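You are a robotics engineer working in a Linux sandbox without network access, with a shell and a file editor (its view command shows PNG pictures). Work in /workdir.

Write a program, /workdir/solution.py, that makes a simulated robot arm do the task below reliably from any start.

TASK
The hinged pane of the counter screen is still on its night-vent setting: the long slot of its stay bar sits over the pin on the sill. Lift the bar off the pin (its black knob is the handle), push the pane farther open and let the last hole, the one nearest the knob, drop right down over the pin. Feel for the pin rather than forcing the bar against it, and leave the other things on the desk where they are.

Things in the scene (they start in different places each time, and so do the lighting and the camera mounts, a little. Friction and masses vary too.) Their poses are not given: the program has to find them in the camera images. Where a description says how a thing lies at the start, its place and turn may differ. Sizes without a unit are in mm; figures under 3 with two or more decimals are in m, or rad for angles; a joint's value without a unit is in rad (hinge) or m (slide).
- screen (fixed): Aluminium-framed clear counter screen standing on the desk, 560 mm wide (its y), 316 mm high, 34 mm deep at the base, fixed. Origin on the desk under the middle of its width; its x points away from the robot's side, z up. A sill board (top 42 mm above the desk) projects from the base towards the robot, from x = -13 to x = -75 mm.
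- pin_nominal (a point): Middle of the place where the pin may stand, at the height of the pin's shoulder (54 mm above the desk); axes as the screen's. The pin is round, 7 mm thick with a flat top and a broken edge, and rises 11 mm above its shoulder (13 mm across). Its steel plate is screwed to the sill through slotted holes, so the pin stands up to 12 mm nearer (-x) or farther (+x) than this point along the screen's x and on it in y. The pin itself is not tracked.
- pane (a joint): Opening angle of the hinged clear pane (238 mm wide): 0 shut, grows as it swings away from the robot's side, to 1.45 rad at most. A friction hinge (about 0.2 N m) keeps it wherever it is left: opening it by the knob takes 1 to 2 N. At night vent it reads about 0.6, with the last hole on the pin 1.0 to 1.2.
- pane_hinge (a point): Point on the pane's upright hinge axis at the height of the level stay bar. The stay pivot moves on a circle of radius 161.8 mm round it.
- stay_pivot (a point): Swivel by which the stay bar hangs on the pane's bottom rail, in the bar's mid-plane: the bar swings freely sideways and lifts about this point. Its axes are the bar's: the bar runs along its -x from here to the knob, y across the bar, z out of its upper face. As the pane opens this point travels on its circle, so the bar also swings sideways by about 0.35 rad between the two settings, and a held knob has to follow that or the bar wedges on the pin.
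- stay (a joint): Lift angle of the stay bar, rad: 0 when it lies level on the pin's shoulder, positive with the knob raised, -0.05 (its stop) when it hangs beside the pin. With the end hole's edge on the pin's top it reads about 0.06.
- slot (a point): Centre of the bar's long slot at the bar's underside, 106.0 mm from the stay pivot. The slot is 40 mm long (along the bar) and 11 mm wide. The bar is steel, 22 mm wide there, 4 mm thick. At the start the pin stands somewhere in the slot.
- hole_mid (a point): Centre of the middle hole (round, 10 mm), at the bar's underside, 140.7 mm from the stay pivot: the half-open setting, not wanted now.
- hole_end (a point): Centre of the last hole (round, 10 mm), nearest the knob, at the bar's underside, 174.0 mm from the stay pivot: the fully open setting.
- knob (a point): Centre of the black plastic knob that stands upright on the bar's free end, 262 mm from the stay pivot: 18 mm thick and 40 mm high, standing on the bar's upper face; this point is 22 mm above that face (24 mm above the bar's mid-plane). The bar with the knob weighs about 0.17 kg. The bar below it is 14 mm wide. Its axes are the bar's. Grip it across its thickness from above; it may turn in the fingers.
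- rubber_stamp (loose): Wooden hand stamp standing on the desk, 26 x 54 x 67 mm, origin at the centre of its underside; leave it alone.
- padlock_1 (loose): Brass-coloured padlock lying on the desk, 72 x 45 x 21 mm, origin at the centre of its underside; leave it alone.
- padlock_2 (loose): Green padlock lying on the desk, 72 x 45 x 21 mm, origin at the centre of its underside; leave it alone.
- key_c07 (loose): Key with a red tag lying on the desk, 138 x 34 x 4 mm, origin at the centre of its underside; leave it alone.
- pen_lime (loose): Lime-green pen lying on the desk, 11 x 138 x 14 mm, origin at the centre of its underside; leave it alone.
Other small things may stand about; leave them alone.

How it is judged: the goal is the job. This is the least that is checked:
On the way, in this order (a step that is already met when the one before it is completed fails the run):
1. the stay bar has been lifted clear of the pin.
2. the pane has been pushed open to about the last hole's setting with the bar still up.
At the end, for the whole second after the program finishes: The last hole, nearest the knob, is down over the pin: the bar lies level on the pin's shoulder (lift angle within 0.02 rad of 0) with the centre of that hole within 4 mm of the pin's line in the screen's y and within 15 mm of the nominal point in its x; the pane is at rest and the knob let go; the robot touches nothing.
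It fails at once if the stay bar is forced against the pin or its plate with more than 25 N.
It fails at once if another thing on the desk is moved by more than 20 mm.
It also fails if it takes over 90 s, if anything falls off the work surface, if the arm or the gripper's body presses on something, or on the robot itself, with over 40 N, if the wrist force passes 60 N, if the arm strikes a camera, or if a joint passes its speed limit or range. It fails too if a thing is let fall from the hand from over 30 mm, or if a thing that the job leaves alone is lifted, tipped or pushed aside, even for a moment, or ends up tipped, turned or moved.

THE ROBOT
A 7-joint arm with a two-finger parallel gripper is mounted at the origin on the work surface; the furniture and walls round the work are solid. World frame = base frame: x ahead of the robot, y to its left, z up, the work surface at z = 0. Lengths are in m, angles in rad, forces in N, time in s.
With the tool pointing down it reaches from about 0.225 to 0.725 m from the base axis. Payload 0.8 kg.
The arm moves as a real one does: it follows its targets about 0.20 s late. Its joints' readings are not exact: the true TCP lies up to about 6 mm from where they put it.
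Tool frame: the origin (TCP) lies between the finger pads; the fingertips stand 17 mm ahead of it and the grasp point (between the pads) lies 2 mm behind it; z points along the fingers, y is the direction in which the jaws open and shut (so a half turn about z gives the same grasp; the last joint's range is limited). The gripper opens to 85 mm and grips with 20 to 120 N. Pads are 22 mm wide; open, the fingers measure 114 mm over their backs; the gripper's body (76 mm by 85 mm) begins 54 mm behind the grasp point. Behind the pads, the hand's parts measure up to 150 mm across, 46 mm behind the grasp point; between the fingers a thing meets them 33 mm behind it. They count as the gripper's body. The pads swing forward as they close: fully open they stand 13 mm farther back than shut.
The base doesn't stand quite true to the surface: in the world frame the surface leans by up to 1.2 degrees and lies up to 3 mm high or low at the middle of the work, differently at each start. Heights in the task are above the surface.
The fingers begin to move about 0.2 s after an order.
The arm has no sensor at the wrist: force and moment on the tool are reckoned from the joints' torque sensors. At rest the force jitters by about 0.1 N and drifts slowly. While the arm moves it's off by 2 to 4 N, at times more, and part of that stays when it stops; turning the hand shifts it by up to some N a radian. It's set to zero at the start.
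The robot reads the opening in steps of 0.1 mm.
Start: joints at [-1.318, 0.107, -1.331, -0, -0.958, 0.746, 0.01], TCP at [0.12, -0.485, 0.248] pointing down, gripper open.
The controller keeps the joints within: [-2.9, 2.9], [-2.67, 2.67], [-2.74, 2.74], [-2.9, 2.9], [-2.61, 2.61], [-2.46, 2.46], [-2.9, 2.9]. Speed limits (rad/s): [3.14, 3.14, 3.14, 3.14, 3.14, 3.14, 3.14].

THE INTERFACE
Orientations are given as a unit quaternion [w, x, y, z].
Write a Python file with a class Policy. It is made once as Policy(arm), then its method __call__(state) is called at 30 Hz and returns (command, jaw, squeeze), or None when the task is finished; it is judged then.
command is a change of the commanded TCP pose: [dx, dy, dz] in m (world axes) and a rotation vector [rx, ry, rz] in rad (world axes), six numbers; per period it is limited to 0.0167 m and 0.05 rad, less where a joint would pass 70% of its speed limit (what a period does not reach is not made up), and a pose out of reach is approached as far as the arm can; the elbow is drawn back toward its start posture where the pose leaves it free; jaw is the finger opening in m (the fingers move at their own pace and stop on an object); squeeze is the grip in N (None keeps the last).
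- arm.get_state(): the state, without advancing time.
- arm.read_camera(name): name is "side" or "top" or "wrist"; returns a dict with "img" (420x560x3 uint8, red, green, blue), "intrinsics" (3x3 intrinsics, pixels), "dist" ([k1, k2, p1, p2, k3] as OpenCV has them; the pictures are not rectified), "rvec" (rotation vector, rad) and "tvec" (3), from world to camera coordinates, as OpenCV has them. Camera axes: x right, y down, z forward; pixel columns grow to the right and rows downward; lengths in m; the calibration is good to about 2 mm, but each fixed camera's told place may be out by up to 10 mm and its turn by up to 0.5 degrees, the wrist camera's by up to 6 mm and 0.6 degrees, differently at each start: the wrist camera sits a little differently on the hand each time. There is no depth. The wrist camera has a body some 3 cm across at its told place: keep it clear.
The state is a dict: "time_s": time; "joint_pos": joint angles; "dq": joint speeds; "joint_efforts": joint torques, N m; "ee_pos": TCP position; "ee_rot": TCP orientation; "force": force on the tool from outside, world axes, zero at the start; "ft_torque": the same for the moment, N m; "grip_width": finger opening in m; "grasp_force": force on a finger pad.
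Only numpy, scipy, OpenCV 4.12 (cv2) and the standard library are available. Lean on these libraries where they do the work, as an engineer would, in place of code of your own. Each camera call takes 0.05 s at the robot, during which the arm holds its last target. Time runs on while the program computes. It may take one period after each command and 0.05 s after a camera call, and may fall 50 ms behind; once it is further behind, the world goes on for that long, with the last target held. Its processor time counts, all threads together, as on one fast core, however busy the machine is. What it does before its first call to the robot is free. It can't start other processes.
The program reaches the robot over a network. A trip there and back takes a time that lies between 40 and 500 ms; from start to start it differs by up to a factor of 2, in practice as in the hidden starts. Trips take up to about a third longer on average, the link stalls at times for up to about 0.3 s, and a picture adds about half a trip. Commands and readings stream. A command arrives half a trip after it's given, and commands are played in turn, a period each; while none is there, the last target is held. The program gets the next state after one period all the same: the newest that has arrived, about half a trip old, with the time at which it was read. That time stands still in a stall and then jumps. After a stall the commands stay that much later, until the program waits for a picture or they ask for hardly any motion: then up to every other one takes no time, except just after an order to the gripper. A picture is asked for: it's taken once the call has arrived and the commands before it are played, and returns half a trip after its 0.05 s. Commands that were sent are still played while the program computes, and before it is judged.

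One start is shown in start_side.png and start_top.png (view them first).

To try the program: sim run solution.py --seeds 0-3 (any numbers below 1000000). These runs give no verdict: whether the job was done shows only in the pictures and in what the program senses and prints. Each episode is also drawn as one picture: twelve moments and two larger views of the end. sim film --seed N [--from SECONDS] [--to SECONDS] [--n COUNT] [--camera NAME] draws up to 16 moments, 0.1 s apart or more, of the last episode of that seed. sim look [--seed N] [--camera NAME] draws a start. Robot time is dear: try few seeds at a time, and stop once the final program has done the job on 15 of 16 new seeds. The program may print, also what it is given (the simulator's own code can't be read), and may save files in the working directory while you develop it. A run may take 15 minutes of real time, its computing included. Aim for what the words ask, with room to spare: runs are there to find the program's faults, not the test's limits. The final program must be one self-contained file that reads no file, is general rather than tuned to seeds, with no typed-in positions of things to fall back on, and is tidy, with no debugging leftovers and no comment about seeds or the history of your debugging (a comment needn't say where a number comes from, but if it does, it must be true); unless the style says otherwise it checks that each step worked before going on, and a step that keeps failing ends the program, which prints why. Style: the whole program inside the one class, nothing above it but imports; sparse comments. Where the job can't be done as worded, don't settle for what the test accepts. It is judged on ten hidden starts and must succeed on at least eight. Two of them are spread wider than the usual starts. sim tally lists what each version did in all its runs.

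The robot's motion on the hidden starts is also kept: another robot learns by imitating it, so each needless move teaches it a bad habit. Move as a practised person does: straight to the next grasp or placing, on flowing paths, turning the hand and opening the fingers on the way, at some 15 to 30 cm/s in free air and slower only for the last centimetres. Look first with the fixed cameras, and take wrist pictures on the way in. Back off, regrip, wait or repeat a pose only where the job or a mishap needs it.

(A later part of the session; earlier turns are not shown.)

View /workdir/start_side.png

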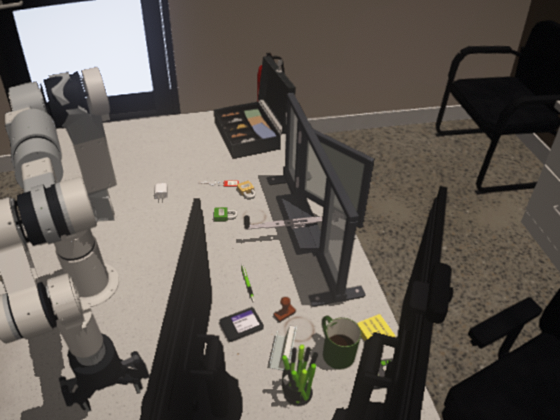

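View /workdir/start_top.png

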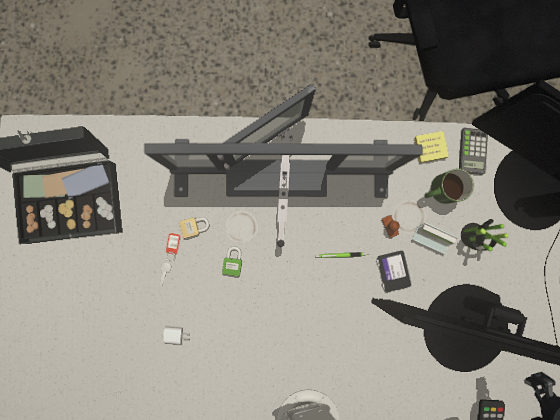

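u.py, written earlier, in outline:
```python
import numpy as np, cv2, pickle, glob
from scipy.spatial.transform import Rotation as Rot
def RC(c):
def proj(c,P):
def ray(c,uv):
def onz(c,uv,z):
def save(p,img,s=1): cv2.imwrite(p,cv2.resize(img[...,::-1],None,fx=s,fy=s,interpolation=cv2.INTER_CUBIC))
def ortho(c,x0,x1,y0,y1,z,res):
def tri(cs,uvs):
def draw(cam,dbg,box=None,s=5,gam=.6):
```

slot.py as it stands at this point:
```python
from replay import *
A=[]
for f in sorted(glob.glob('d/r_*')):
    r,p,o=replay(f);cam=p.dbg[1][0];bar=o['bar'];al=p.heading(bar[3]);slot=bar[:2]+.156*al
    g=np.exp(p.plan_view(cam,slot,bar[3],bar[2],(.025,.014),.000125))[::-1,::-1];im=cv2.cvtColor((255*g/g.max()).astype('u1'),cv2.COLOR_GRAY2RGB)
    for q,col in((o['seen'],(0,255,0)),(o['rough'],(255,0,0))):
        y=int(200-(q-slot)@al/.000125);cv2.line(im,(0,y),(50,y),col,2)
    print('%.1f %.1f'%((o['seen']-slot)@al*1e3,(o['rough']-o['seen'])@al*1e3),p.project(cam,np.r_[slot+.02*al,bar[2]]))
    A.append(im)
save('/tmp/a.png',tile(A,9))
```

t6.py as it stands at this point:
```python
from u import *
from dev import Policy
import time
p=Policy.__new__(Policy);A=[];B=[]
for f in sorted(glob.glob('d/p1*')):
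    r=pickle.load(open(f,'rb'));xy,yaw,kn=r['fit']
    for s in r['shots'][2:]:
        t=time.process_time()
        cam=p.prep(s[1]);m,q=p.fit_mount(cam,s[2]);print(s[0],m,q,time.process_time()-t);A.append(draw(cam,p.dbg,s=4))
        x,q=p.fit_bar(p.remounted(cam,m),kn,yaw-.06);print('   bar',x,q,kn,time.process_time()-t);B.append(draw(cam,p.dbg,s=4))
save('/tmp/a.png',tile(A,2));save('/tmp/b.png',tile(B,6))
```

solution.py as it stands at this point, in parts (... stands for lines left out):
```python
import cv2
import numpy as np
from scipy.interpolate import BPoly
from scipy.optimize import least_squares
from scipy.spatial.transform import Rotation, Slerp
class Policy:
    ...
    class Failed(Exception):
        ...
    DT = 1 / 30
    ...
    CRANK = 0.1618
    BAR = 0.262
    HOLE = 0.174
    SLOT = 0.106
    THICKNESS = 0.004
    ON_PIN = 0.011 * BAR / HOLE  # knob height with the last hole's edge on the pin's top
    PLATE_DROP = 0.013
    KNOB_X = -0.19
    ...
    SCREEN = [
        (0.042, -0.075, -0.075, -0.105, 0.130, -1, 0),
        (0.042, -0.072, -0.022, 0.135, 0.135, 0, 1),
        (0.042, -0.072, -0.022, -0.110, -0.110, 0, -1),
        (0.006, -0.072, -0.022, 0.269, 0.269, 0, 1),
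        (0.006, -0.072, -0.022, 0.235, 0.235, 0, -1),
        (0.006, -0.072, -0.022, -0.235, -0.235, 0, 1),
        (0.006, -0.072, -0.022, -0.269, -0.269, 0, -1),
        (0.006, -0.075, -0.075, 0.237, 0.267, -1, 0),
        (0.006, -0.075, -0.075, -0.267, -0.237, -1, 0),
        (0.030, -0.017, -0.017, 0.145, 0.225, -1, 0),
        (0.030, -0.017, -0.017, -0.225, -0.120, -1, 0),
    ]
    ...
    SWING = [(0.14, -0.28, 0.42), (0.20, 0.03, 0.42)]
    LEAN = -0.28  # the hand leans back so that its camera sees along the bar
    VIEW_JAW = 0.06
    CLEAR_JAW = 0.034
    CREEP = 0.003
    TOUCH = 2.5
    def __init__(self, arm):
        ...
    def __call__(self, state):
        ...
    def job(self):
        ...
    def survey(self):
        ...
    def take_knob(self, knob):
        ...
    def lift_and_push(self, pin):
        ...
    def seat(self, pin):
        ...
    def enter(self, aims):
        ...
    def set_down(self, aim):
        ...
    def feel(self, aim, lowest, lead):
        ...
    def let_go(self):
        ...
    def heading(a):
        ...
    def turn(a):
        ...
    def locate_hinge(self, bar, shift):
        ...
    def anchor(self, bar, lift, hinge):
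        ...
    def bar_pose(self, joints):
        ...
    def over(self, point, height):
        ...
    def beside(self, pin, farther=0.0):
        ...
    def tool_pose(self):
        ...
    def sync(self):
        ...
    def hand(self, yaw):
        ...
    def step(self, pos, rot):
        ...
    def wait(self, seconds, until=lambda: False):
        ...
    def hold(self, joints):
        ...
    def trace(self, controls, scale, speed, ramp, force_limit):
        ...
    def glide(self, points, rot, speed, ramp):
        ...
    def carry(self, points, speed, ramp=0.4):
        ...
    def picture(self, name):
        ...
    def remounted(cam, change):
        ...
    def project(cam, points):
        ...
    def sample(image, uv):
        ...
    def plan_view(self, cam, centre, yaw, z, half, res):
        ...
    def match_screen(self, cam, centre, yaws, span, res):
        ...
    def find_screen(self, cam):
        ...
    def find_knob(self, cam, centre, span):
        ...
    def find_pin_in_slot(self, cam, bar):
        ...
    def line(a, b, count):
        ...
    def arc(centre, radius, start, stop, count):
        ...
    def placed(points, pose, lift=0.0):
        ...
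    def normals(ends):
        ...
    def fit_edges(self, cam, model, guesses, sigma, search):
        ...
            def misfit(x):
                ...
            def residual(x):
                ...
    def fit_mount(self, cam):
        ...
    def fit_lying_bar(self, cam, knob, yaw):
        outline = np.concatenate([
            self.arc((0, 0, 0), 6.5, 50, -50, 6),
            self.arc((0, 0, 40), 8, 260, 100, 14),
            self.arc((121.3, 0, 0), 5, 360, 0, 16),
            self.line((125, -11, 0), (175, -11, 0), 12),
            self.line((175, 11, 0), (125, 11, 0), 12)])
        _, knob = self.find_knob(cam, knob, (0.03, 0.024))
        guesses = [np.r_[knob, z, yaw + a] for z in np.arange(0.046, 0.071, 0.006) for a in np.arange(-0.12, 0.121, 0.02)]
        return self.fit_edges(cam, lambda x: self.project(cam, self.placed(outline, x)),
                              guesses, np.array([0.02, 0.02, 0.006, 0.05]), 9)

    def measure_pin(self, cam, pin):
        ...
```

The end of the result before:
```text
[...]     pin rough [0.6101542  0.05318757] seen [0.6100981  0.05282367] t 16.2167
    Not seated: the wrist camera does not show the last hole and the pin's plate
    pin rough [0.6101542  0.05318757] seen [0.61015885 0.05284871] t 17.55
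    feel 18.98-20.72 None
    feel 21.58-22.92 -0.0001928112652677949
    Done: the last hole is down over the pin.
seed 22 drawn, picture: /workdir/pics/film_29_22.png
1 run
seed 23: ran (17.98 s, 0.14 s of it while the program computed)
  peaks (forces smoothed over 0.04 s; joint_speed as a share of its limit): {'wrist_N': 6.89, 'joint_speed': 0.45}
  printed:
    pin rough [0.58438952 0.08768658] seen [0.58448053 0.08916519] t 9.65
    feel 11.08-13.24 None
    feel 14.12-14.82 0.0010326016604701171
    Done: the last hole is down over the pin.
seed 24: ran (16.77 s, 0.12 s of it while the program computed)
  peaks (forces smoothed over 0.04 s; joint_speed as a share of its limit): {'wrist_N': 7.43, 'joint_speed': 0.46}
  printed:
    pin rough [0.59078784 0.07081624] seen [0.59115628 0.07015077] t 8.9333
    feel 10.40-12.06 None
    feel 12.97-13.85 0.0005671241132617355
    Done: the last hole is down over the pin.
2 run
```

```bash
cd /workdir; sed -n 1,290p solution.py; python3 -m pyflakes solution.py 2>&1 | head; awk 'length>120{print FILENAME": "FNR": "length}' solution.py
```

```text
import cv2
import numpy as np
from scipy.interpolate import BPoly
from scipy.optimize import least_squares
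from scipy.spatial.transform import Rotation, Slerp


class Policy:
    """Moves the stay bar of the counter screen from its slot to its last hole."""

    class Failed(Exception):
        pass

    DT = 1 / 30

    # The mechanism, m. The bar's frame has its origin at the knob's foot and x towards the pivot.
    CRANK = 0.1618
    BAR = 0.262
    HOLE = 0.174
    SLOT = 0.106
    THICKNESS = 0.004
    ON_PIN = 0.011 * BAR / HOLE  # knob height with the last hole's edge on the pin's top
    PLATE_DROP = 0.013
    KNOB_X = -0.19

    # Outline of sill, feet and base in the screen's frame: height, x range, y range, outward normal.
    SCREEN = [
        (0.042, -0.075, -0.075, -0.105, 0.130, -1, 0),
        (0.042, -0.072, -0.022, 0.135, 0.135, 0, 1),
        (0.042, -0.072, -0.022, -0.110, -0.110, 0, -1),
        (0.006, -0.072, -0.022, 0.269, 0.269, 0, 1),
        (0.006, -0.072, -0.022, 0.235, 0.235, 0, -1),
        (0.006, -0.072, -0.022, -0.235, -0.235, 0, 1),
        (0.006, -0.072, -0.022, -0.269, -0.269, 0, -1),
        (0.006, -0.075, -0.075, 0.237, 0.267, -1, 0),
        (0.006, -0.075, -0.075, -0.267, -0.237, -1, 0),
        (0.030, -0.017, -0.017, 0.145, 0.225, -1, 0),
        (0.030, -0.017, -0.017, -0.225, -0.120, -1, 0),
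    ]

    # Curve controls that swing the hand in close to the base, clear of the desk's monitor.
    SWING = [(0.14, -0.28, 0.42), (0.20, 0.03, 0.42)]
    LEAN = -0.28  # the hand leans back so that its camera sees along the bar
    VIEW_JAW = 0.06
    CLEAR_JAW = 0.034

    CREEP = 0.003
    TOUCH = 2.5

    def __init__(self, arm):
        self.arm = arm
        self.jaw = self.VIEW_JAW
        self.recent = []
        self.script = self.job()

    def __call__(self, state):
        self.state = state
        self.recent = self.recent[-14:] + [state["force"][2]]
        try:
            return next(self.script, None)
        except self.Failed as why:
            print("Stopped:", why)
            return None

    # The job

    def job(self):
        self.sync()
        knob = self.survey()
        pin = yield from self.take_knob(knob)
        yield from self.lift_and_push(pin)
        yield from self.seat(pin)
        yield from self.let_go()
        print("Done: the last hole is down over the pin.")

    def survey(self):
        for _ in range(3):
            cam = self.picture("top")
            match, self.screen_xy, self.screen_yaw = self.find_screen(cam)
            expected = self.screen_xy + self.KNOB_X * self.heading(self.screen_yaw)
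            contrast, knob = self.find_knob(cam, expected, (0.02, 0.022))
            if match > 0.2 and contrast > 0.3:
                return knob
        raise self.Failed("the top camera does not show the screen and its knob")

    def take_knob(self, knob):
        """Grips the knob and returns the pin's rough place."""
        yaw = self.screen_yaw - 0.06
        via = self.SWING
        for ahead in (0.02, 0.035, 0.01):
            self.jaw = self.VIEW_JAW
            view = np.r_[knob + ahead * self.heading(yaw), 0.175]
            yield from self.glide([*via, view], self.hand(yaw), 0.28, 0.7)
            yield from self.wait(0.3)
            cam = self.picture("wrist")
            self.sync()
            self.mount, pads_match = self.fit_mount(cam)
            cam = self.remounted(cam, self.mount)
            bar, bar_match = self.fit_lying_bar(cam, knob, yaw)
            if pads_match < 0.6 or bar_match < 0.55:
                trouble, via = "the wrist camera does not show the fingers and the bar clearly", []
                print("Looking again:", trouble)
                continue

            self.jaw = self.CLEAR_JAW
            grasp = bar[:3] + [0, 0, 0.024]
            yield from self.glide([grasp + [0, 0, 0.04], grasp], self.hand(bar[3]), 0.16, 0.5)
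            yield from self.wait(0.15)
            self.jaw = 0.0
            yield from self.wait(2.5, lambda: self.state["grasp_force"] > 15)
            if self.state["grasp_force"] > 15 and 0.0155 < self.state["grip_width"] < 0.02:
                self.sync()
                self.anchor(bar, 0.0, self.locate_hinge(bar, bar[:2] - knob))
                return self.find_pin_in_slot(cam, bar)

            trouble, via = "the fingers did not close on the knob", [grasp + [0, 0, 0.06]]
            print("Trying again:", trouble)
            self.jaw = self.VIEW_JAW
            yield from self.wait(0.4)
        raise self.Failed(trouble)

    def lift_and_push(self, pin):
        """Up until the bar is clear, then ahead until the last hole is abreast of the pin."""
        up = self.joints + [0, 0, 0.2]
        yield from self.carry([up, up, up, self.beside(pin)], 0.12, 0.45)

    def seat(self, pin):
        """Finds the pin beside the bar, swings the hole over it and feels it down to the shoulder."""
        ring = [0.0025 * self.heading(a) for a in np.arange(6) * np.pi / 3]
        for attempt in range(3):
            if attempt:
                yield from self.carry([self.joints + [0, 0, 0.03], self.beside(pin, 0.02 * attempt)], 0.06)
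            yield from self.wait(0.3)
            seen = self.measure_pin(self.picture("wrist"), pin)
            if seen is None:
                trouble = "the wrist camera does not show the last hole and the pin's plate"
            else:
                pin = seen
                aim = yield from self.enter([pin] + [pin + offset for offset in ring if attempt])
                if aim is None:
                    trouble = "the bar meets the pin's top and the hole does not drop over it"
                elif (yield from self.set_down(aim)):
                    return
                else:
                    trouble = "the bar does not come to rest on the pin's shoulder"
            print("Not seated:", trouble)
        raise self.Failed(trouble)

    def enter(self, aims):
        """Tries each aim until the bar sinks past the pin's top untouched; returns that aim, or None."""
        for aim in aims:
            above = self.over(aim, self.ON_PIN + 0.007)
            yield from self.carry([above, above, self.over(aim, self.ON_PIN + 0.0007)], 0.05, 0.6)
            if (yield from self.feel(aim, self.ON_PIN - 0.0026, 0.0013)) is None:
                return aim
            yield from self.carry([self.over(aim, self.ON_PIN + 0.005)], 0.03, 0.2)
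        return None

    def set_down(self, aim):
        yield from self.carry([self.over(aim, 0.0008)], 0.025)
        rest = yield from self.feel(aim, -0.004, 0.001)
        if rest is not None and rest < 0.004:
            yield self.hold(self.over(aim, rest + 0.0003))
            return True
        yield from self.carry([self.over(aim, self.ON_PIN + 0.005)], 0.03)
        return False

    def feel(self, aim, lowest, lead):
        """Creeps down; returns the knob's height at a touch, or None on reaching the lowest without one.

        The target never gets more than the lead below the arm's last reading,
        which bounds the force however late the readings are.
        """
        height = self.BAR * np.sin(self.joints[2])
        highest, free, pressed = height + lead, np.median(self.recent), 0
        for _ in range(round(10 / self.DT)):
            reached = height + self.state["ee_pos"][2] - self.pos[2]
            if reached > highest and not pressed:
                free = np.median(self.recent)
            pressed = pressed + 1 if self.state["force"][2] - free > self.TOUCH else 0
            if pressed >= 3:
                return reached
            if not pressed:
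                if reached < lowest:
                    return None
                height = np.clip(reached - lead, height - self.CREEP * self.DT, height)
            yield self.hold(self.over(aim, height))
        raise self.Failed("the arm neither sinks nor feels a touch")

    def let_go(self):
        self.jaw = 0.045
        yield from self.wait(3.0, lambda: self.state["grip_width"] > 0.022)
        if self.state["grip_width"] <= 0.022:
            raise self.Failed("the fingers do not open")
        yield from self.glide([self.pos + [0, 0, 0.065]], self.rot, 0.18, 0.4)

    # The mechanism; its joints are the crank's heading, the bar's heading and the bar's lift

    @staticmethod
    def heading(a):
        return np.array([np.cos(a), np.sin(a)])

    @staticmethod
    def turn(a):
        return np.array([[np.cos(a), -np.sin(a)], [np.sin(a), np.cos(a)]])

    def locate_hinge(self, bar, shift):
        """The hinge stands in the screen's plane, a crank's length from the pivot."""
        origin, axes = self.screen_xy + shift, self.turn(self.screen_yaw)
        x, y = (bar[:2] + self.BAR * self.heading(bar[3]) - origin) @ axes
        return origin + axes @ [0, y + np.sqrt(self.CRANK ** 2 - x ** 2)]

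    def anchor(self, bar, lift, hinge):
        """Ties the mechanism to a measured pose of the bar, and the hand to the bar."""
        turned = Rotation.from_euler("ZY", [bar[3], lift])
        pivot = bar[:3] + turned.apply([self.BAR, 0, 0])
        crank = np.arctan2(*(pivot[:2] - hinge[:2])[::-1])
        self.hinge = pivot - np.r_[self.CRANK * self.heading(crank), 0]
        self.joints = np.array([crank, bar[3], lift])
        pos, rot = self.tool_pose()
        self.grip = turned.inv().apply(pos - bar[:3]), turned.inv() * rot

    def bar_pose(self, joints):
        turned = Rotation.from_euler("ZY", joints[1:])
        pivot = self.hinge + np.r_[self.CRANK * self.heading(joints[0]), 0]
        return pivot - turned.apply([self.BAR, 0, 0]), turned

    def over(self, point, height):
        """Joints that put the last hole above a point, with the knob raised by the given height."""
        lift = np.arcsin(height / self.BAR)
        reach = self.HOLE * np.cos(lift) + self.THICKNESS * np.sin(lift)
        gap = point - self.hinge[:2]
        span = np.linalg.norm(gap)
        crank = np.arctan2(*gap[::-1]) + np.arccos((self.CRANK ** 2 + span ** 2 - reach ** 2) / (2 * self.CRANK * span))
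        along = self.CRANK * self.heading(crank) - gap
        return np.array([crank, np.arctan2(*along[::-1]), lift])

    def beside(self, pin, farther=0.0):
        return self.over(pin, 0.026) - [0, 0.135 + farther, 0]

    # Motion

    def tool_pose(self):
        return np.array(self.state["ee_pos"]), Rotation.from_quat(self.state["ee_rot"], scalar_first=True)

    def sync(self):
        self.pos, self.rot = self.tool_pose()

    def hand(self, yaw):
        return Rotation.from_euler("ZYX", [yaw, self.LEAN, np.pi])

    def step(self, pos, rot):
        command = np.r_[pos - self.pos, (rot * self.rot.inv()).as_rotvec()]
        self.pos, self.rot = pos, rot
        return command, self.jaw, 20.0

    def wait(self, seconds, until=lambda: False):
        for _ in range(round(seconds / self.DT)):
            if until():
                return
            yield self.step(self.pos, self.rot)

    def hold(self, joints):
        self.joints = joints
        foot, turned = self.bar_pose(joints)
        return self.step(foot + turned.apply(self.grip[0]), turned * self.grip[1])

    def trace(self, controls, scale, speed, ramp, force_limit):
        """Point and share of the way, each period, along a Bezier curve run at steady speed between ramps."""
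        curve = BPoly(np.array(controls)[:, None], [0, 1])
        u = np.linspace(0, 1, 200)
        way = np.r_[0, np.cumsum(np.linalg.norm(np.diff(curve(u), axis=0) * scale, axis=1) + 1e-12)]
        pace = np.convolve(np.ones(round(way[-1] / speed / self.DT) + 1), np.hanning(round(ramp / self.DT) + 2)[1:-1])
        before = np.array(self.state["force"])
        for share in np.minimum(np.cumsum(pace) / pace.sum(), 1):
            if np.linalg.norm(self.state["force"] - before) > force_limit:
                raise self.Failed("the hand met something on its way")
            yield curve(np.interp(share * way[-1], way, u)), share

    def glide(self, points, rot, speed, ramp):
        turning = Slerp([0, 1], Rotation.concatenate([self.rot, rot]))
        for pos, share in self.trace([self.pos, *points], 1, speed, ramp, 30):
            yield self.step(pos, turning(share))

    def carry(self, points, speed, ramp=0.4):
        for joints, _ in self.trace([self.joints, *points], [self.CRANK, self.BAR, self.BAR], speed, ramp, 18):
            yield self.hold(joints)

    # Pictures

solution.py: 447: 122
```

```bash
cd /workdir; python3 -c "
from u import *
for f in sorted(glob.glob('d/r_*')):
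    r=pickle.load(open(f,'rb'));L=r['log'];F=np.array([l[0]['force'][2] for l in L]);tag=np.array([l[3]=='feel' for l in L]);st=np.flatnonzero(tag[1:]&~tag[:-1])+1;res=[e[1] for e in r['ev'] if e[0]=='feel'];o=[]
    for s,rest in zip(st,res):
        h0=.262*np.sin(L[s][2][2]);free=np.median(F[s-14:s+1]);ex=[]
        for i in range(s,len(L)):
            if not tag[i]:break
            re=.262*np.sin(L[i][2][2])+L[i][0]['ee_pos'][2]-L[i][1][2]
            if rest is not None and re<rest+.0005:break
            if re>h0+.0012:free=np.median(F[i-14:i+1])
            ex.append(F[i]-free)
        ex=np.array(ex);o.append('%.1f/%.1f'%(ex.max(),np.minimum(np.minimum(ex[2:],ex[1:-1]),ex[:-2]).max()))
    print(o)
"
```

```text
['0.5/0.4', '0.8/0.4']
['0.9/0.9', '0.1/0.1']
['0.6/0.5', '0.5/0.2']
['1.1/0.9', '0.3/-0.0']
['0.5/0.5', '-0.1/-0.4']
['1.6/1.0', '-0.2/-0.4']
['1.0/0.1', '-0.3/-0.4']
['1.9/1.7', '0.8/0.4']
['0.4/0.1', '0.5/0.3']
['0.0/-0.3', '1.0/0.7']
['0.1/-0.1', '0.7/0.3']
['1.2/0.2', '0.3/0.1']
['0.6/0.4', '0.1/-0.1']
['1.9/1.6', '1.1/0.6']
['2.8/2.5', '3.2/2.9', '1.0/0.6']
['2.3/2.2', '3.4/2.9', '1.4/0.9', '1.6/1.4', '1.5/1.3']
['2.5/2.4', '0.1/-0.1']
['1.3/1.0', '0.3/0.0']
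['1.2/1.0', '0.3/0.2']
['2.0/1.4', '0.7/0.0']
```

```bash
cd /workdir; python3 - <<'E'
s=open('solution.py').read()
def rep(a,b):
    global s
    assert s.count(a)==1,a
    s=s.replace(a,b)
rep("""            if reached > highest and not pressed:
                free = np.median(self.recent)
            pressed = pressed + 1 if self.state["force"][2] - free > self.TOUCH else 0
""","""            push, arriving = self.state["force"][2] - free, reached > highest
            if arriving and push < self.TOUCH:
                free = np.median(self.recent)
            pressed = pressed + 1 if push > self.TOUCH * (2 if arriving else 1) else 0
""")
rep("""        guesses = [np.r_[knob, z, yaw + a] for z in np.arange(0.046, 0.071, 0.006) for a in np.arange(-0.12, 0.121, 0.02)]
""","""        guesses = [np.r_[knob, z, yaw + a]
                   for z in np.arange(0.046, 0.071, 0.006) for a in np.arange(-0.12, 0.121, 0.02)]
""")
rep("    CREEP = 0.003\n    TOUCH = 2.5\n","    CREEP = 0.003  # m/s\n    TOUCH = 2.5  # N\n")
open('solution.py','w').write(s)
E
sed -n 290,500p solution.py; sim run solution.py --seeds 100-107
```

```text
    # Pictures

    def picture(self, name):
        shot = self.arm.read_camera(name)
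        self.state = self.arm.get_state()
        K = np.asarray(shot["intrinsics"], float)
        R = cv2.Rodrigues(np.asarray(shot["rvec"], float))[0]
        grey = cv2.cvtColor(shot["img"], cv2.COLOR_RGB2GRAY).astype(np.float32)
        grey = cv2.undistort(grey, K, np.asarray(shot["dist"], float))
        return dict(log=np.log(grey + 8), K=K, R=R, C=-R.T @ np.ravel(shot["tvec"]))

    @staticmethod
    def remounted(cam, change):
        return dict(cam, C=cam["C"] + change[:3] @ cam["R"], R=cv2.Rodrigues(change[3:])[0] @ cam["R"])

    @staticmethod
    def project(cam, points):
        q = (points - cam["C"]) @ (cam["K"] @ cam["R"]).T
        return q[..., :2] / q[..., 2:]

    @staticmethod
    def sample(image, uv):
        uv = uv.astype(np.float32)
        return cv2.remap(image, uv[..., 0], uv[..., 1], cv2.INTER_LINEAR, borderMode=cv2.BORDER_REPLICATE)

    def plan_view(self, cam, centre, yaw, z, half, res):
        """Log brightness on a level plane; rows run along the heading, columns to its left."""
        n = np.round(np.array(half) / res).astype(int)
        ex, ey = np.vstack([self.turn(yaw), [0, 0]]).T * res
        corner = np.r_[centre, z] - n[0] * ex - n[1] * ey
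        H = cam["K"] @ cam["R"] @ np.c_[ey, ex, corner - cam["C"]]
        return cv2.warpPerspective(cam["log"], H, (2 * n[1] + 1, 2 * n[0] + 1),
                                   flags=cv2.INTER_LINEAR | cv2.WARP_INVERSE_MAP, borderMode=cv2.BORDER_REPLICATE)

    def match_screen(self, cam, centre, yaws, span, res):
        n = np.round(np.array(span) / res).astype(int)
        pad = np.round(np.array([0.09, 0.29]) / res).astype(int)
        gap = max(1, round(0.003 / res))
        best = (-np.inf,)
        for yaw in yaws:
            views = {z: self.plan_view(cam, centre, yaw, z, (n + pad) * res, res) for z in {e[0] for e in self.SCREEN}}
            score = total = 0
            for z, x0, x1, y0, y1, nx, ny in self.SCREEN:
                r0, r1 = pad[0] + np.round(np.array([x0, x1]) / res).astype(int)
                c0, c1 = pad[1] + np.round(np.array([y0, y1]) / res).astype(int)
                outer, inner = (views[z][r0 + k * nx:r1 + k * nx + 2 * n[0] + 1,
                                         c0 + k * ny:c1 + k * ny + 2 * n[1] + 1] for k in (gap, -gap))
                edge = cv2.blur(np.clip(outer - inner, -0.5, 0.5), (c1 - c0 + 1, r1 - r0 + 1), anchor=(0, 0))
                weight = np.sqrt(x1 - x0 + y1 - y0)
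                score, total = score + weight * edge[:2 * n[0] + 1, :2 * n[1] + 1], total + weight
            at = np.unravel_index(score.argmax(), score.shape)
            if score[at] / total > best[0]:
                best = score[at] / total, centre + self.turn(yaw) @ ((at - n) * res), yaw
        return best

    def find_screen(self, cam):
        _, xy, yaw = self.match_screen(cam, np.array([0.6, 0.0]), np.arange(-0.6, 0.61, 0.025), (0.25, 0.35), 0.004)
        return self.match_screen(cam, xy, yaw + np.arange(-0.024, 0.025, 0.004), (0.01, 0.01), 0.001)

    def find_knob(self, cam, centre, span):
        view = self.plan_view(cam, centre, self.screen_yaw, 0.088, np.array(span) + 0.016, 0.001)
        radius = np.hypot(*np.mgrid[-16:17, -16:17])
        disc, ring = radius < 8, (radius > 11) & (radius < 16)
        score = cv2.matchTemplate(view, (ring / ring.sum() - disc / disc.sum()).astype(np.float32), cv2.TM_CCORR)
        at = np.array(np.unravel_index(score.argmax(), score.shape))
        return score.max(), centre + self.turn(self.screen_yaw) @ ((at - np.array(score.shape) // 2) * 0.001)

    def find_pin_in_slot(self, cam, bar):
        """Along the slot, screws, shoulder and pin make a run of steps in brightness."""
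        along = self.heading(bar[3])
        slot = bar[:2] + (self.BAR - self.SLOT) * along
        profile = self.plan_view(cam, slot, bar[3], bar[2], (0.019, 0.0015), 0.0005).mean(1)
        steps = np.clip(profile[2:] - profile[:-2], -0.2, 0.2)
        mm, places = np.linspace(-18.5, 18.5, len(steps)), np.arange(-16.5, 16.6, 0.5)
        score = sum(sign * np.interp(places + offset, mm, steps, 0, 0)
                    for offset, sign in ((-12.5, 1), (-9, -1), (-6, 1), (-3, -1), (0, 1), (7, -1)))
        return slot + places[score.argmax()] * 1e-3 * along

    # Edge models: short segments, given in mm, with the brighter side on their left

    @staticmethod
    def line(a, b, count):
        p = np.linspace(a, b, count + 1) * 1e-3
        return np.stack([p[:-1], p[1:]], axis=1)

    @staticmethod
    def arc(centre, radius, start, stop, count):
        a = np.radians(np.linspace(start, stop, count + 1))
        p = (centre + radius * np.c_[np.cos(a), np.sin(a), 0 * a]) * 1e-3
        return np.stack([p[:-1], p[1:]], axis=1)

    @staticmethod
    def placed(points, pose, lift=0.0):
        R = cv2.Rodrigues(np.array([0, 0, pose[3]]))[0] @ cv2.Rodrigues(np.array([0, lift, 0.0]))[0]
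        return points @ R.T + pose[:3]

    @staticmethod
    def normals(ends):
        t = ends[:, 1] - ends[:, 0]
        return ends.mean(1), np.c_[t[:, 1], -t[:, 0]] / np.linalg.norm(t, axis=1)[:, None]

    def fit_edges(self, cam, model, guesses, sigma, search):
        """Fits model(x), in pixels, to the picture's edges; returns x and the share of segments that match."""
        soft = cv2.GaussianBlur(cam["log"], (5, 5), 1.0)
        shifts = np.mgrid[-search:search + 1:1.5, -search:search + 1:1.5].reshape(2, -1).T
        best = -np.inf
        for guess in guesses:
            mid, n = self.normals(model(guess))
            left, right = (self.sample(soft, (mid + k * n)[:, None] + shifts) for k in (2, -2))
            score = np.clip(np.nan_to_num(left - right), -0.4, 0.4).mean(0)
            if score.max() > best:
                best, prior, target = score.max(), guess, mid + shifts[score.argmax()]
        x = least_squares(lambda x: np.r_[(model(x).mean(1) - target).ravel() / 3, (x - prior) / sigma],
                          prior, x_scale=sigma, max_nfev=4).x

        grey = cv2.GaussianBlur(np.exp(cam["log"]), (3, 3), 0.5)
        for reach in (4.0, 2.5, 1.5):
            mid, n = self.normals(model(x))
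            offsets = np.arange(-reach, reach + 0.01, 0.125)
            across = mid[:, None] + offsets[:, None] * n[:, None]
            left, right = (self.sample(grey, across + k * n[:, None]) for k in (1, -1))
            at = np.nan_to_num(left - right).argmax(1)
            strength = np.nan_to_num(np.log(left / right))[np.arange(len(at)), at]
            weight = np.clip(strength / 0.25, 0, 1) * (np.abs(offsets[at]) < reach)
            target = mid + offsets[at, None] * n

            def misfit(x):
                return ((model(x).mean(1) - target) * n).sum(1)

            def residual(x):
                e = misfit(x) * 4 / reach
                return np.r_[weight * e / (1 + e * e) ** 0.25, (x - prior) / sigma]

            x = least_squares(residual, x, x_scale=sigma, max_nfev=6).x
        return x, np.mean((weight > 0.4) & (np.abs(misfit(x)) < 1))

    def fit_mount(self, cam):
        """Correction to the wrist camera's told pose, from where it sees the finger pads."""
        y, tip = self.state["grip_width"] * 500, 12.0
        pad = np.concatenate([
            self.line((11, y + 2, tip - 30), (11, y + 2, tip - 3), 8),
            self.line((11, y + 2, tip), (11, y + 0.5, tip), 3),
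            self.line((9, y, tip), (-8, y, tip), 8),
            self.line((-11, y + 0.6, tip - 5), (-11, y + 0.6, tip - 27), 10)])
        pos, rot = self.tool_pose()
        pads = np.concatenate([pad[:, ::-1], pad * [1, -1, 1]]) @ rot.as_matrix().T + pos
        return self.fit_edges(cam, lambda x: self.project(self.remounted(cam, x), pads),
                              [np.array([0, 0, z, 0, 0, 0]) for z in (-0.004, 0.0, 0.004)],
                              np.repeat([0.004, 0.005], 3), 30)

    def fit_lying_bar(self, cam, knob, yaw):
        outline = np.concatenate([
            self.arc((0, 0, 0), 6.5, 50, -50, 6),
            self.arc((0, 0, 40), 8, 260, 100, 14),
            self.arc((121.3, 0, 0), 5, 360, 0, 16),
            self.line((125, -11, 0), (175, -11, 0), 12),
            self.line((175, 11, 0), (125, 11, 0), 12)])
        _, knob = self.find_knob(cam, knob, (0.03, 0.024))
        guesses = [np.r_[knob, z, yaw + a]
                   for z in np.arange(0.046, 0.071, 0.006) for a in np.arange(-0.12, 0.121, 0.02)]
        return self.fit_edges(cam, lambda x: self.project(cam, self.placed(outline, x)),
                              guesses, np.array([0.02, 0.02, 0.006, 0.05]), 9)

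    def measure_pin(self, cam, pin):
        """Measures the held bar and the pin's plate in one picture; returns the pin's place, None if unsure."""
        cam = self.remounted(cam, self.mount)
        pos, rot = self.tool_pose()
        turned = rot * self.grip[1].inv()
        held = np.r_[pos - turned.apply(self.grip[0]), turned.as_euler("ZYX")[0]]
        lift = np.arcsin((held[2] - self.hinge[2]) / self.BAR)
        outline = np.concatenate([
            self.arc((88, 0, 0), 5, 300, 60, 20),
            self.arc((121.3, 0, 0), 5, 250, 110, 8),
            self.line((58, -11, 0), (115, -11, 0), 12),
            self.line((115, 11, 0), (58, 11, 0), 12)])
        bar, bar_match = self.fit_edges(cam, lambda x: self.project(cam, self.placed(outline, x, lift)),
                                        [held + [0, 0, 0, a] for a in (-0.04, 0, 0.04)],
                                        np.array([0.01, 0.01, 0.003, 0.03]), 21)

        corners = np.array([[20, -11.3, 0], [140, -11.3, 0], [140, 11.3, 0], [20, 11.3, 0]]) * 1e-3
        hidden = np.zeros(cam["log"].shape, np.uint8)
        cv2.fillConvexPoly(hidden, self.project(cam, self.placed(corners, bar, lift)).round().astype(np.int32), 1)
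        rest = dict(cam, log=np.where(hidden, np.nan, cam["log"]).astype(np.float32))
        outline = np.concatenate([
            self.line((-19, -10.8, 0), (19, -10.8, 0), 16),
            self.line((19.7, -10, 0), (19.7, -4, 0), 6),
            self.line((-19.7, -4, 0), (-19.7, -10, 0), 6),
            *(self.arc((x, 0, 1), 4, a + 40, a - 40, 4) for x in (-14.8, 14.8) for a in (90, 270))])
        z = bar[2] - self.BAR * np.sin(lift) - self.PLATE_DROP
        plate, plate_match = self.fit_edges(rest, lambda x: self.project(cam, self.placed(outline, x)),
                                            [np.r_[pin, z, self.screen_yaw]], np.array([0.02, 0.02, 0.002, 0.03]), 45)
        if bar_match < 0.55 or plate_match < 0.55:
            return None
        self.anchor(bar, lift, self.hinge)
        return plate[:2]
seed 100: ran (18.88 s, 0.12 s of it while the program computed)
  peaks (forces smoothed over 0.04 s; joint_speed as a share of its limit): {'wrist_N': 8.23, 'joint_speed': 0.48}
  printed:
    Done: the last hole is down over the pin.
seed 101: ran (17.79 s, 0.19 s of it while the program computed)
  peaks (forces smoothed over 0.04 s; joint_speed as a share of its limit): {'wrist_N': 7.22, 'joint_speed': 0.46}
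  printed:
    Done: the last hole is down over the pin.
seed 102: ran (17.84 s, 0.18 s of it while the program computed)
  peaks (forces smoothed over 0.04 s; joint_speed as a share of its limit): {'wrist_N': 7.16, 'joint_speed': 0.46}
  printed:
    Done: the last hole is down over the pin.
seed 103: ran (17.11 s, 0.18 s of it while the program computed)
  peaks (forces smoothed over 0.04 s; joint_speed as a share of its limit): {'wrist_N': 6.75, 'joint_speed': 0.44}
  printed:
    Done: the last hole is down over the pin.
seed 104: ran (17.38 s, 0.12 s of it while the program computed)
  peaks (forces smoothed over 0.04 s; joint_speed as a share of its limit): {'wrist_N': 7.81, 'joint_speed': 0.47}
  printed:
    Done: the last hole is down over the pin.
seed 105: ran (19.12 s, 0.12 s of it while the program computed)
  peaks (forces smoothed over 0.04 s; joint_speed as a share of its limit): {'wrist_N': 8.12, 'joint_speed': 0.47}
  printed:
    Done: the last hole is down over the pin.
seed 106: ran (17.06 s, 0.17 s of it while the program computed)
  peaks (forces smoothed over 0.04 s; joint_speed as a share of its limit): {'wrist_N': 6.33, 'joint_speed': 0.43}
  printed:
    Done: the last hole is down over the pin.
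seed 107: ran (17.09 s, 0.17 s of it while the program computed)
  peaks (forces smoothed over 0.04 s; joint_speed as a share of its limit): {'wrist_N': 7.77, 'joint_speed': 0.45}
  printed:
    Done: the last hole is down over the pin.
seed 100 drawn, picture: /workdir/pics/film_39_100.png
seed 101 drawn, picture: /workdir/pics/film_39_101.png
seed 102 drawn, picture: /workdir/pics/film_39_102.png
seed 103 drawn, picture: /workdir/pics/film_39_103.png
seed 104 drawn, picture: /workdir/pics/film_39_104.png
seed 105 drawn, picture: /workdir/pics/film_39_105.png
seed 106 drawn, picture: /workdir/pics/film_39_106.png
seed 107 drawn, picture: /workdir/pics/film_39_107.png
8 run
```

```bash
cd /workdir; sim run solution.py --seeds 108-115 | grep -v drawn; python3 -c "
import cv2,glob,numpy as np
W=[];T=[]
for s in range(100,116):
    a=cv2.imread(sorted(glob.glob('pics/film_*_%d.png'%s))[-1]);w=cv2.resize(a[675:975,200:420],None,fx=1.1,fy=1.1,interpolation=cv2.INTER_CUBIC)
    w=cv2.resize(a[685:885,240:380],None,fx=1.75,fy=1.75,interpolation=cv2.INTER_CUBIC)
    cv2.putText(w,str(s),(4,20),0,.7,(0,255,255),2);W.append(w);t=a[730:1030,690:1130].copy();cv2.putText(t,str(s),(4,20),0,.7,(0,255,255),2);T.append(t)
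cv2.imwrite('/tmp/a.png',np.vstack([np.hstack(W[i:i+8]) for i in (0,8)]));cv2.imwrite('/tmp/b.png',np.vstack([np.hstack(T[i:i+4]) for i in (0,4,8,12)]))
"
```

View /tmp/a.png

View /tmp/b.png

```text
seed 108: ran (16.62 s, 0.18 s of it while the program computed)
  peaks (forces smoothed over 0.04 s; joint_speed as a share of its limit): {'wrist_N': 6.2, 'joint_speed': 0.46}
  printed:
    Done: the last hole is down over the pin.
seed 109: ran (17.16 s, 0.12 s of it while the program computed)
  peaks (forces smoothed over 0.04 s; joint_speed as a share of its limit): {'wrist_N': 8.18, 'joint_speed': 0.49}
  printed:
    Done: the last hole is down over the pin.
seed 110: ran (18.41 s, 0.17 s of it while the program computed)
  peaks (forces smoothed over 0.04 s; joint_speed as a share of its limit): {'wrist_N': 7.86, 'joint_speed': 0.46}
  printed:
    Done: the last hole is down over the pin.
seed 111: ran (18.18 s, 0.12 s of it while the program computed)
  peaks (forces smoothed over 0.04 s; joint_speed as a share of its limit): {'wrist_N': 8.1, 'joint_speed': 0.45}
  printed:
    Done: the last hole is down over the pin.
seed 112: ran (16.79 s, 0.2 s of it while the program computed)
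  peaks (forces smoothed over 0.04 s; joint_speed as a share of its limit): {'wrist_N': 7.38, 'joint_speed': 0.48}
  printed:
    Done: the last hole is down over the pin.
seed 113: ran (17.42 s, 0.12 s of it while the program computed)
  peaks (forces smoothed over 0.04 s; joint_speed as a share of its limit): {'wrist_N': 6.74, 'joint_speed': 0.45}
  printed:
    Done: the last hole is down over the pin.
seed 114: ran (17.58 s, 0.17 s of it while the program computed)
  peaks (forces smoothed over 0.04 s; joint_speed as a share of its limit): {'wrist_N': 8.25, 'joint_speed': 0.49}
  printed:
    Done: the last hole is down over the pin.
seed 115: ran (17.05 s, 0.11 s of it while the program computed)
  peaks (forces smoothed over 0.04 s; joint_speed as a share of its limit): {'wrist_N': 7.45, 'joint_speed': 0.44}
  printed:
    Done: the last hole is down over the pin.
8 run
```

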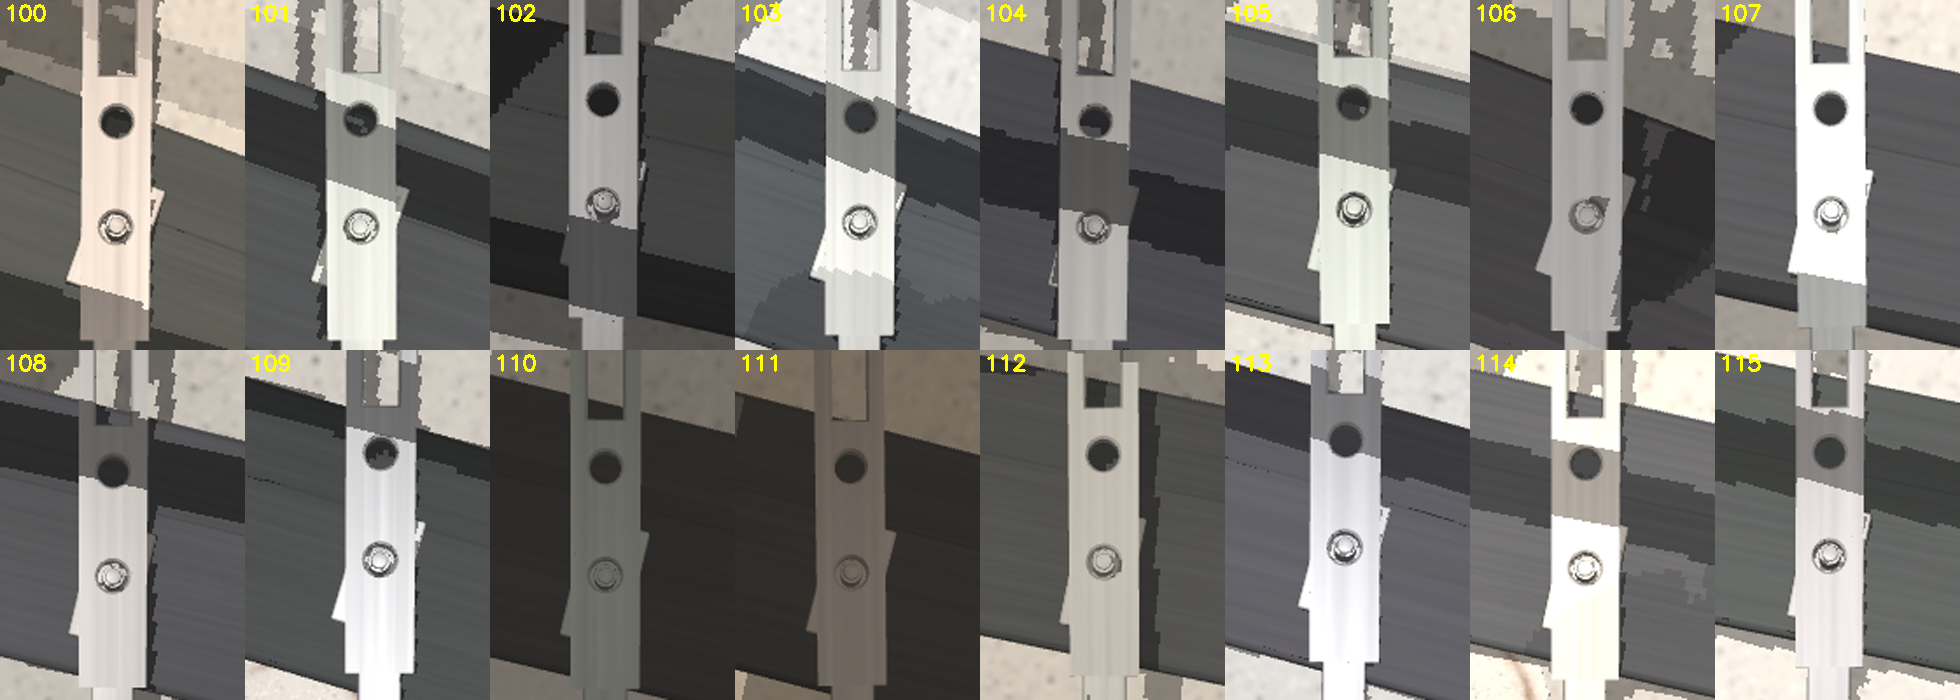

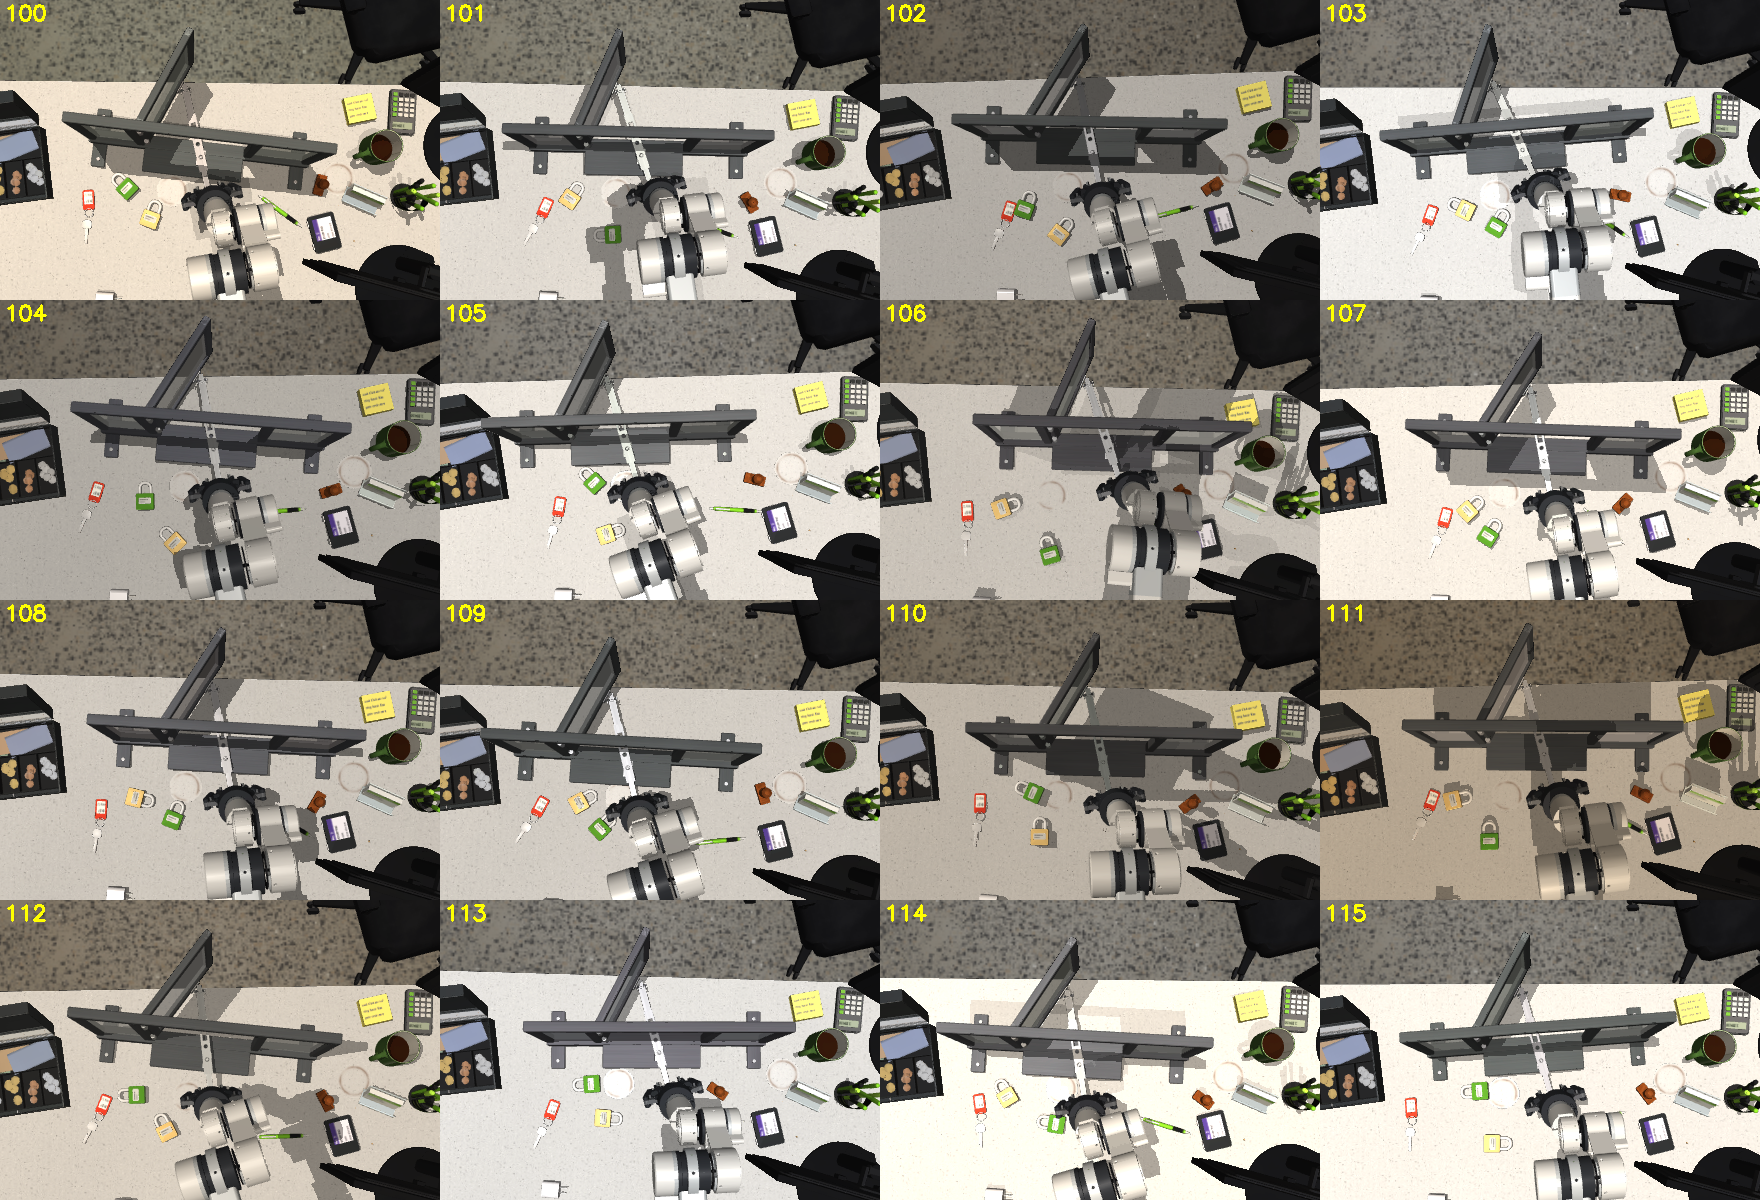

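```bash
cd /workdir; cp pics/film_39_106.png /tmp/a.png; sim tally; mkdir -p scratch; mv base.py vis.py dev.py mkdev.py probe*.py t[0-9].py u.py kin.py mc.py replay.py stats.py seated.py slot*.py d scratch/; rm -rf __pycache__; ls
```

View /workdir/pics/film_39_106.png

```text
version 1, probe0.py: 6 runs, on seeds 0-5; peak wrist force 1 N, highest fall 0 mm, largest shift of a thing to be left alone 0 mm
version 2, probe1.py: 3 runs, on seeds 0-2; peak wrist force 1 N, highest fall 0 mm, largest shift of a thing to be left alone 0 mm
version 3, probe2.py: 2 runs, on seeds 3-4; peak wrist force 8 N, highest fall 0 mm, largest shift of a thing to be left alone 0 mm
version 4, dev.py: 2 runs, on seeds 5-6; peak wrist force 10 N, highest fall 0 mm, largest shift of a thing to be left alone 0 mm
version 5, dev.py: 6 runs, on seeds 7-12; peak wrist force 10 N, highest fall 0 mm, largest shift of a thing to be left alone 0 mm
version 6, dev.py: 6 runs, on seeds 13-18; peak wrist force 10 N, highest fall 0 mm, largest shift of a thing to be left alone 0 mm
version 7, dev.py: 1 runs, on seeds 19; peak wrist force 11 N, highest fall 0 mm, largest shift of a thing to be left alone 0 mm
version 8, dev.py: 1 runs, on seeds 20; peak wrist force 11 N, highest fall 0 mm, largest shift of a thing to be left alone 0 mm
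version 9, dev.py: 1 runs, on seeds 21; peak wrist force 11 N, highest fall 0 mm, largest shift of a thing to be left alone 0 mm
version 10, dev.py: 1 runs, on seeds 22; peak wrist force 12 N, highest fall 0 mm, largest shift of a thing to be left alone 0 mm
version 11, dev.py: 2 runs, on seeds 23-24; peak wrist force 7 N, highest fall 0 mm, largest shift of a thing to be left alone 0 mm
version 12, solution.py as it stands: 16 runs, on seeds 100-115; peak wrist force 8 N, highest fall 0 mm, largest shift of a thing to be left alone 0 mm
pics
scratch
solution.py
start_side.png
start_top.png
```

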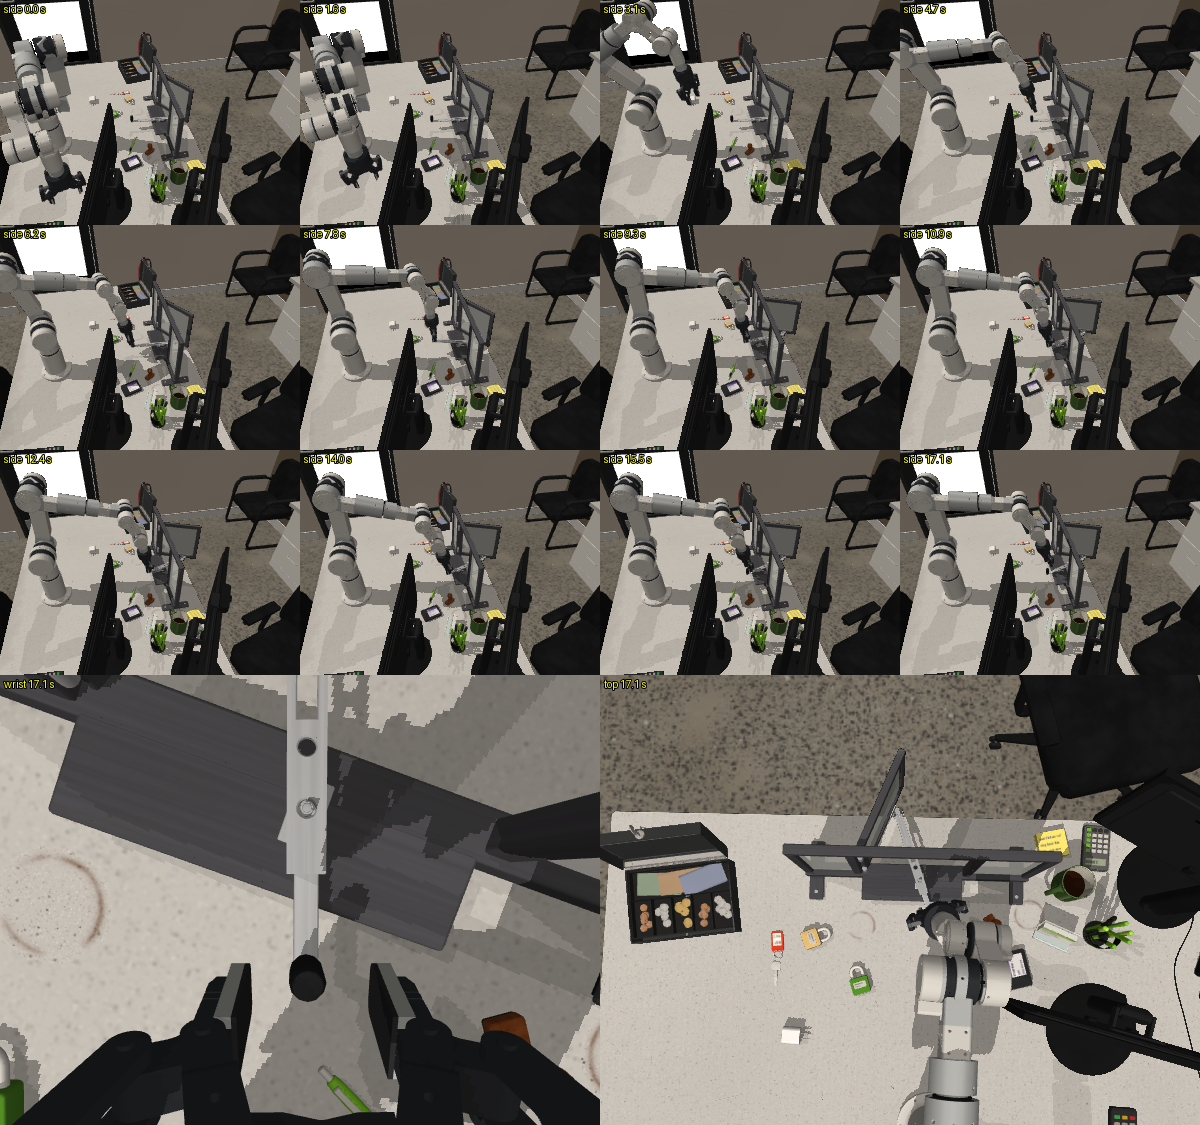

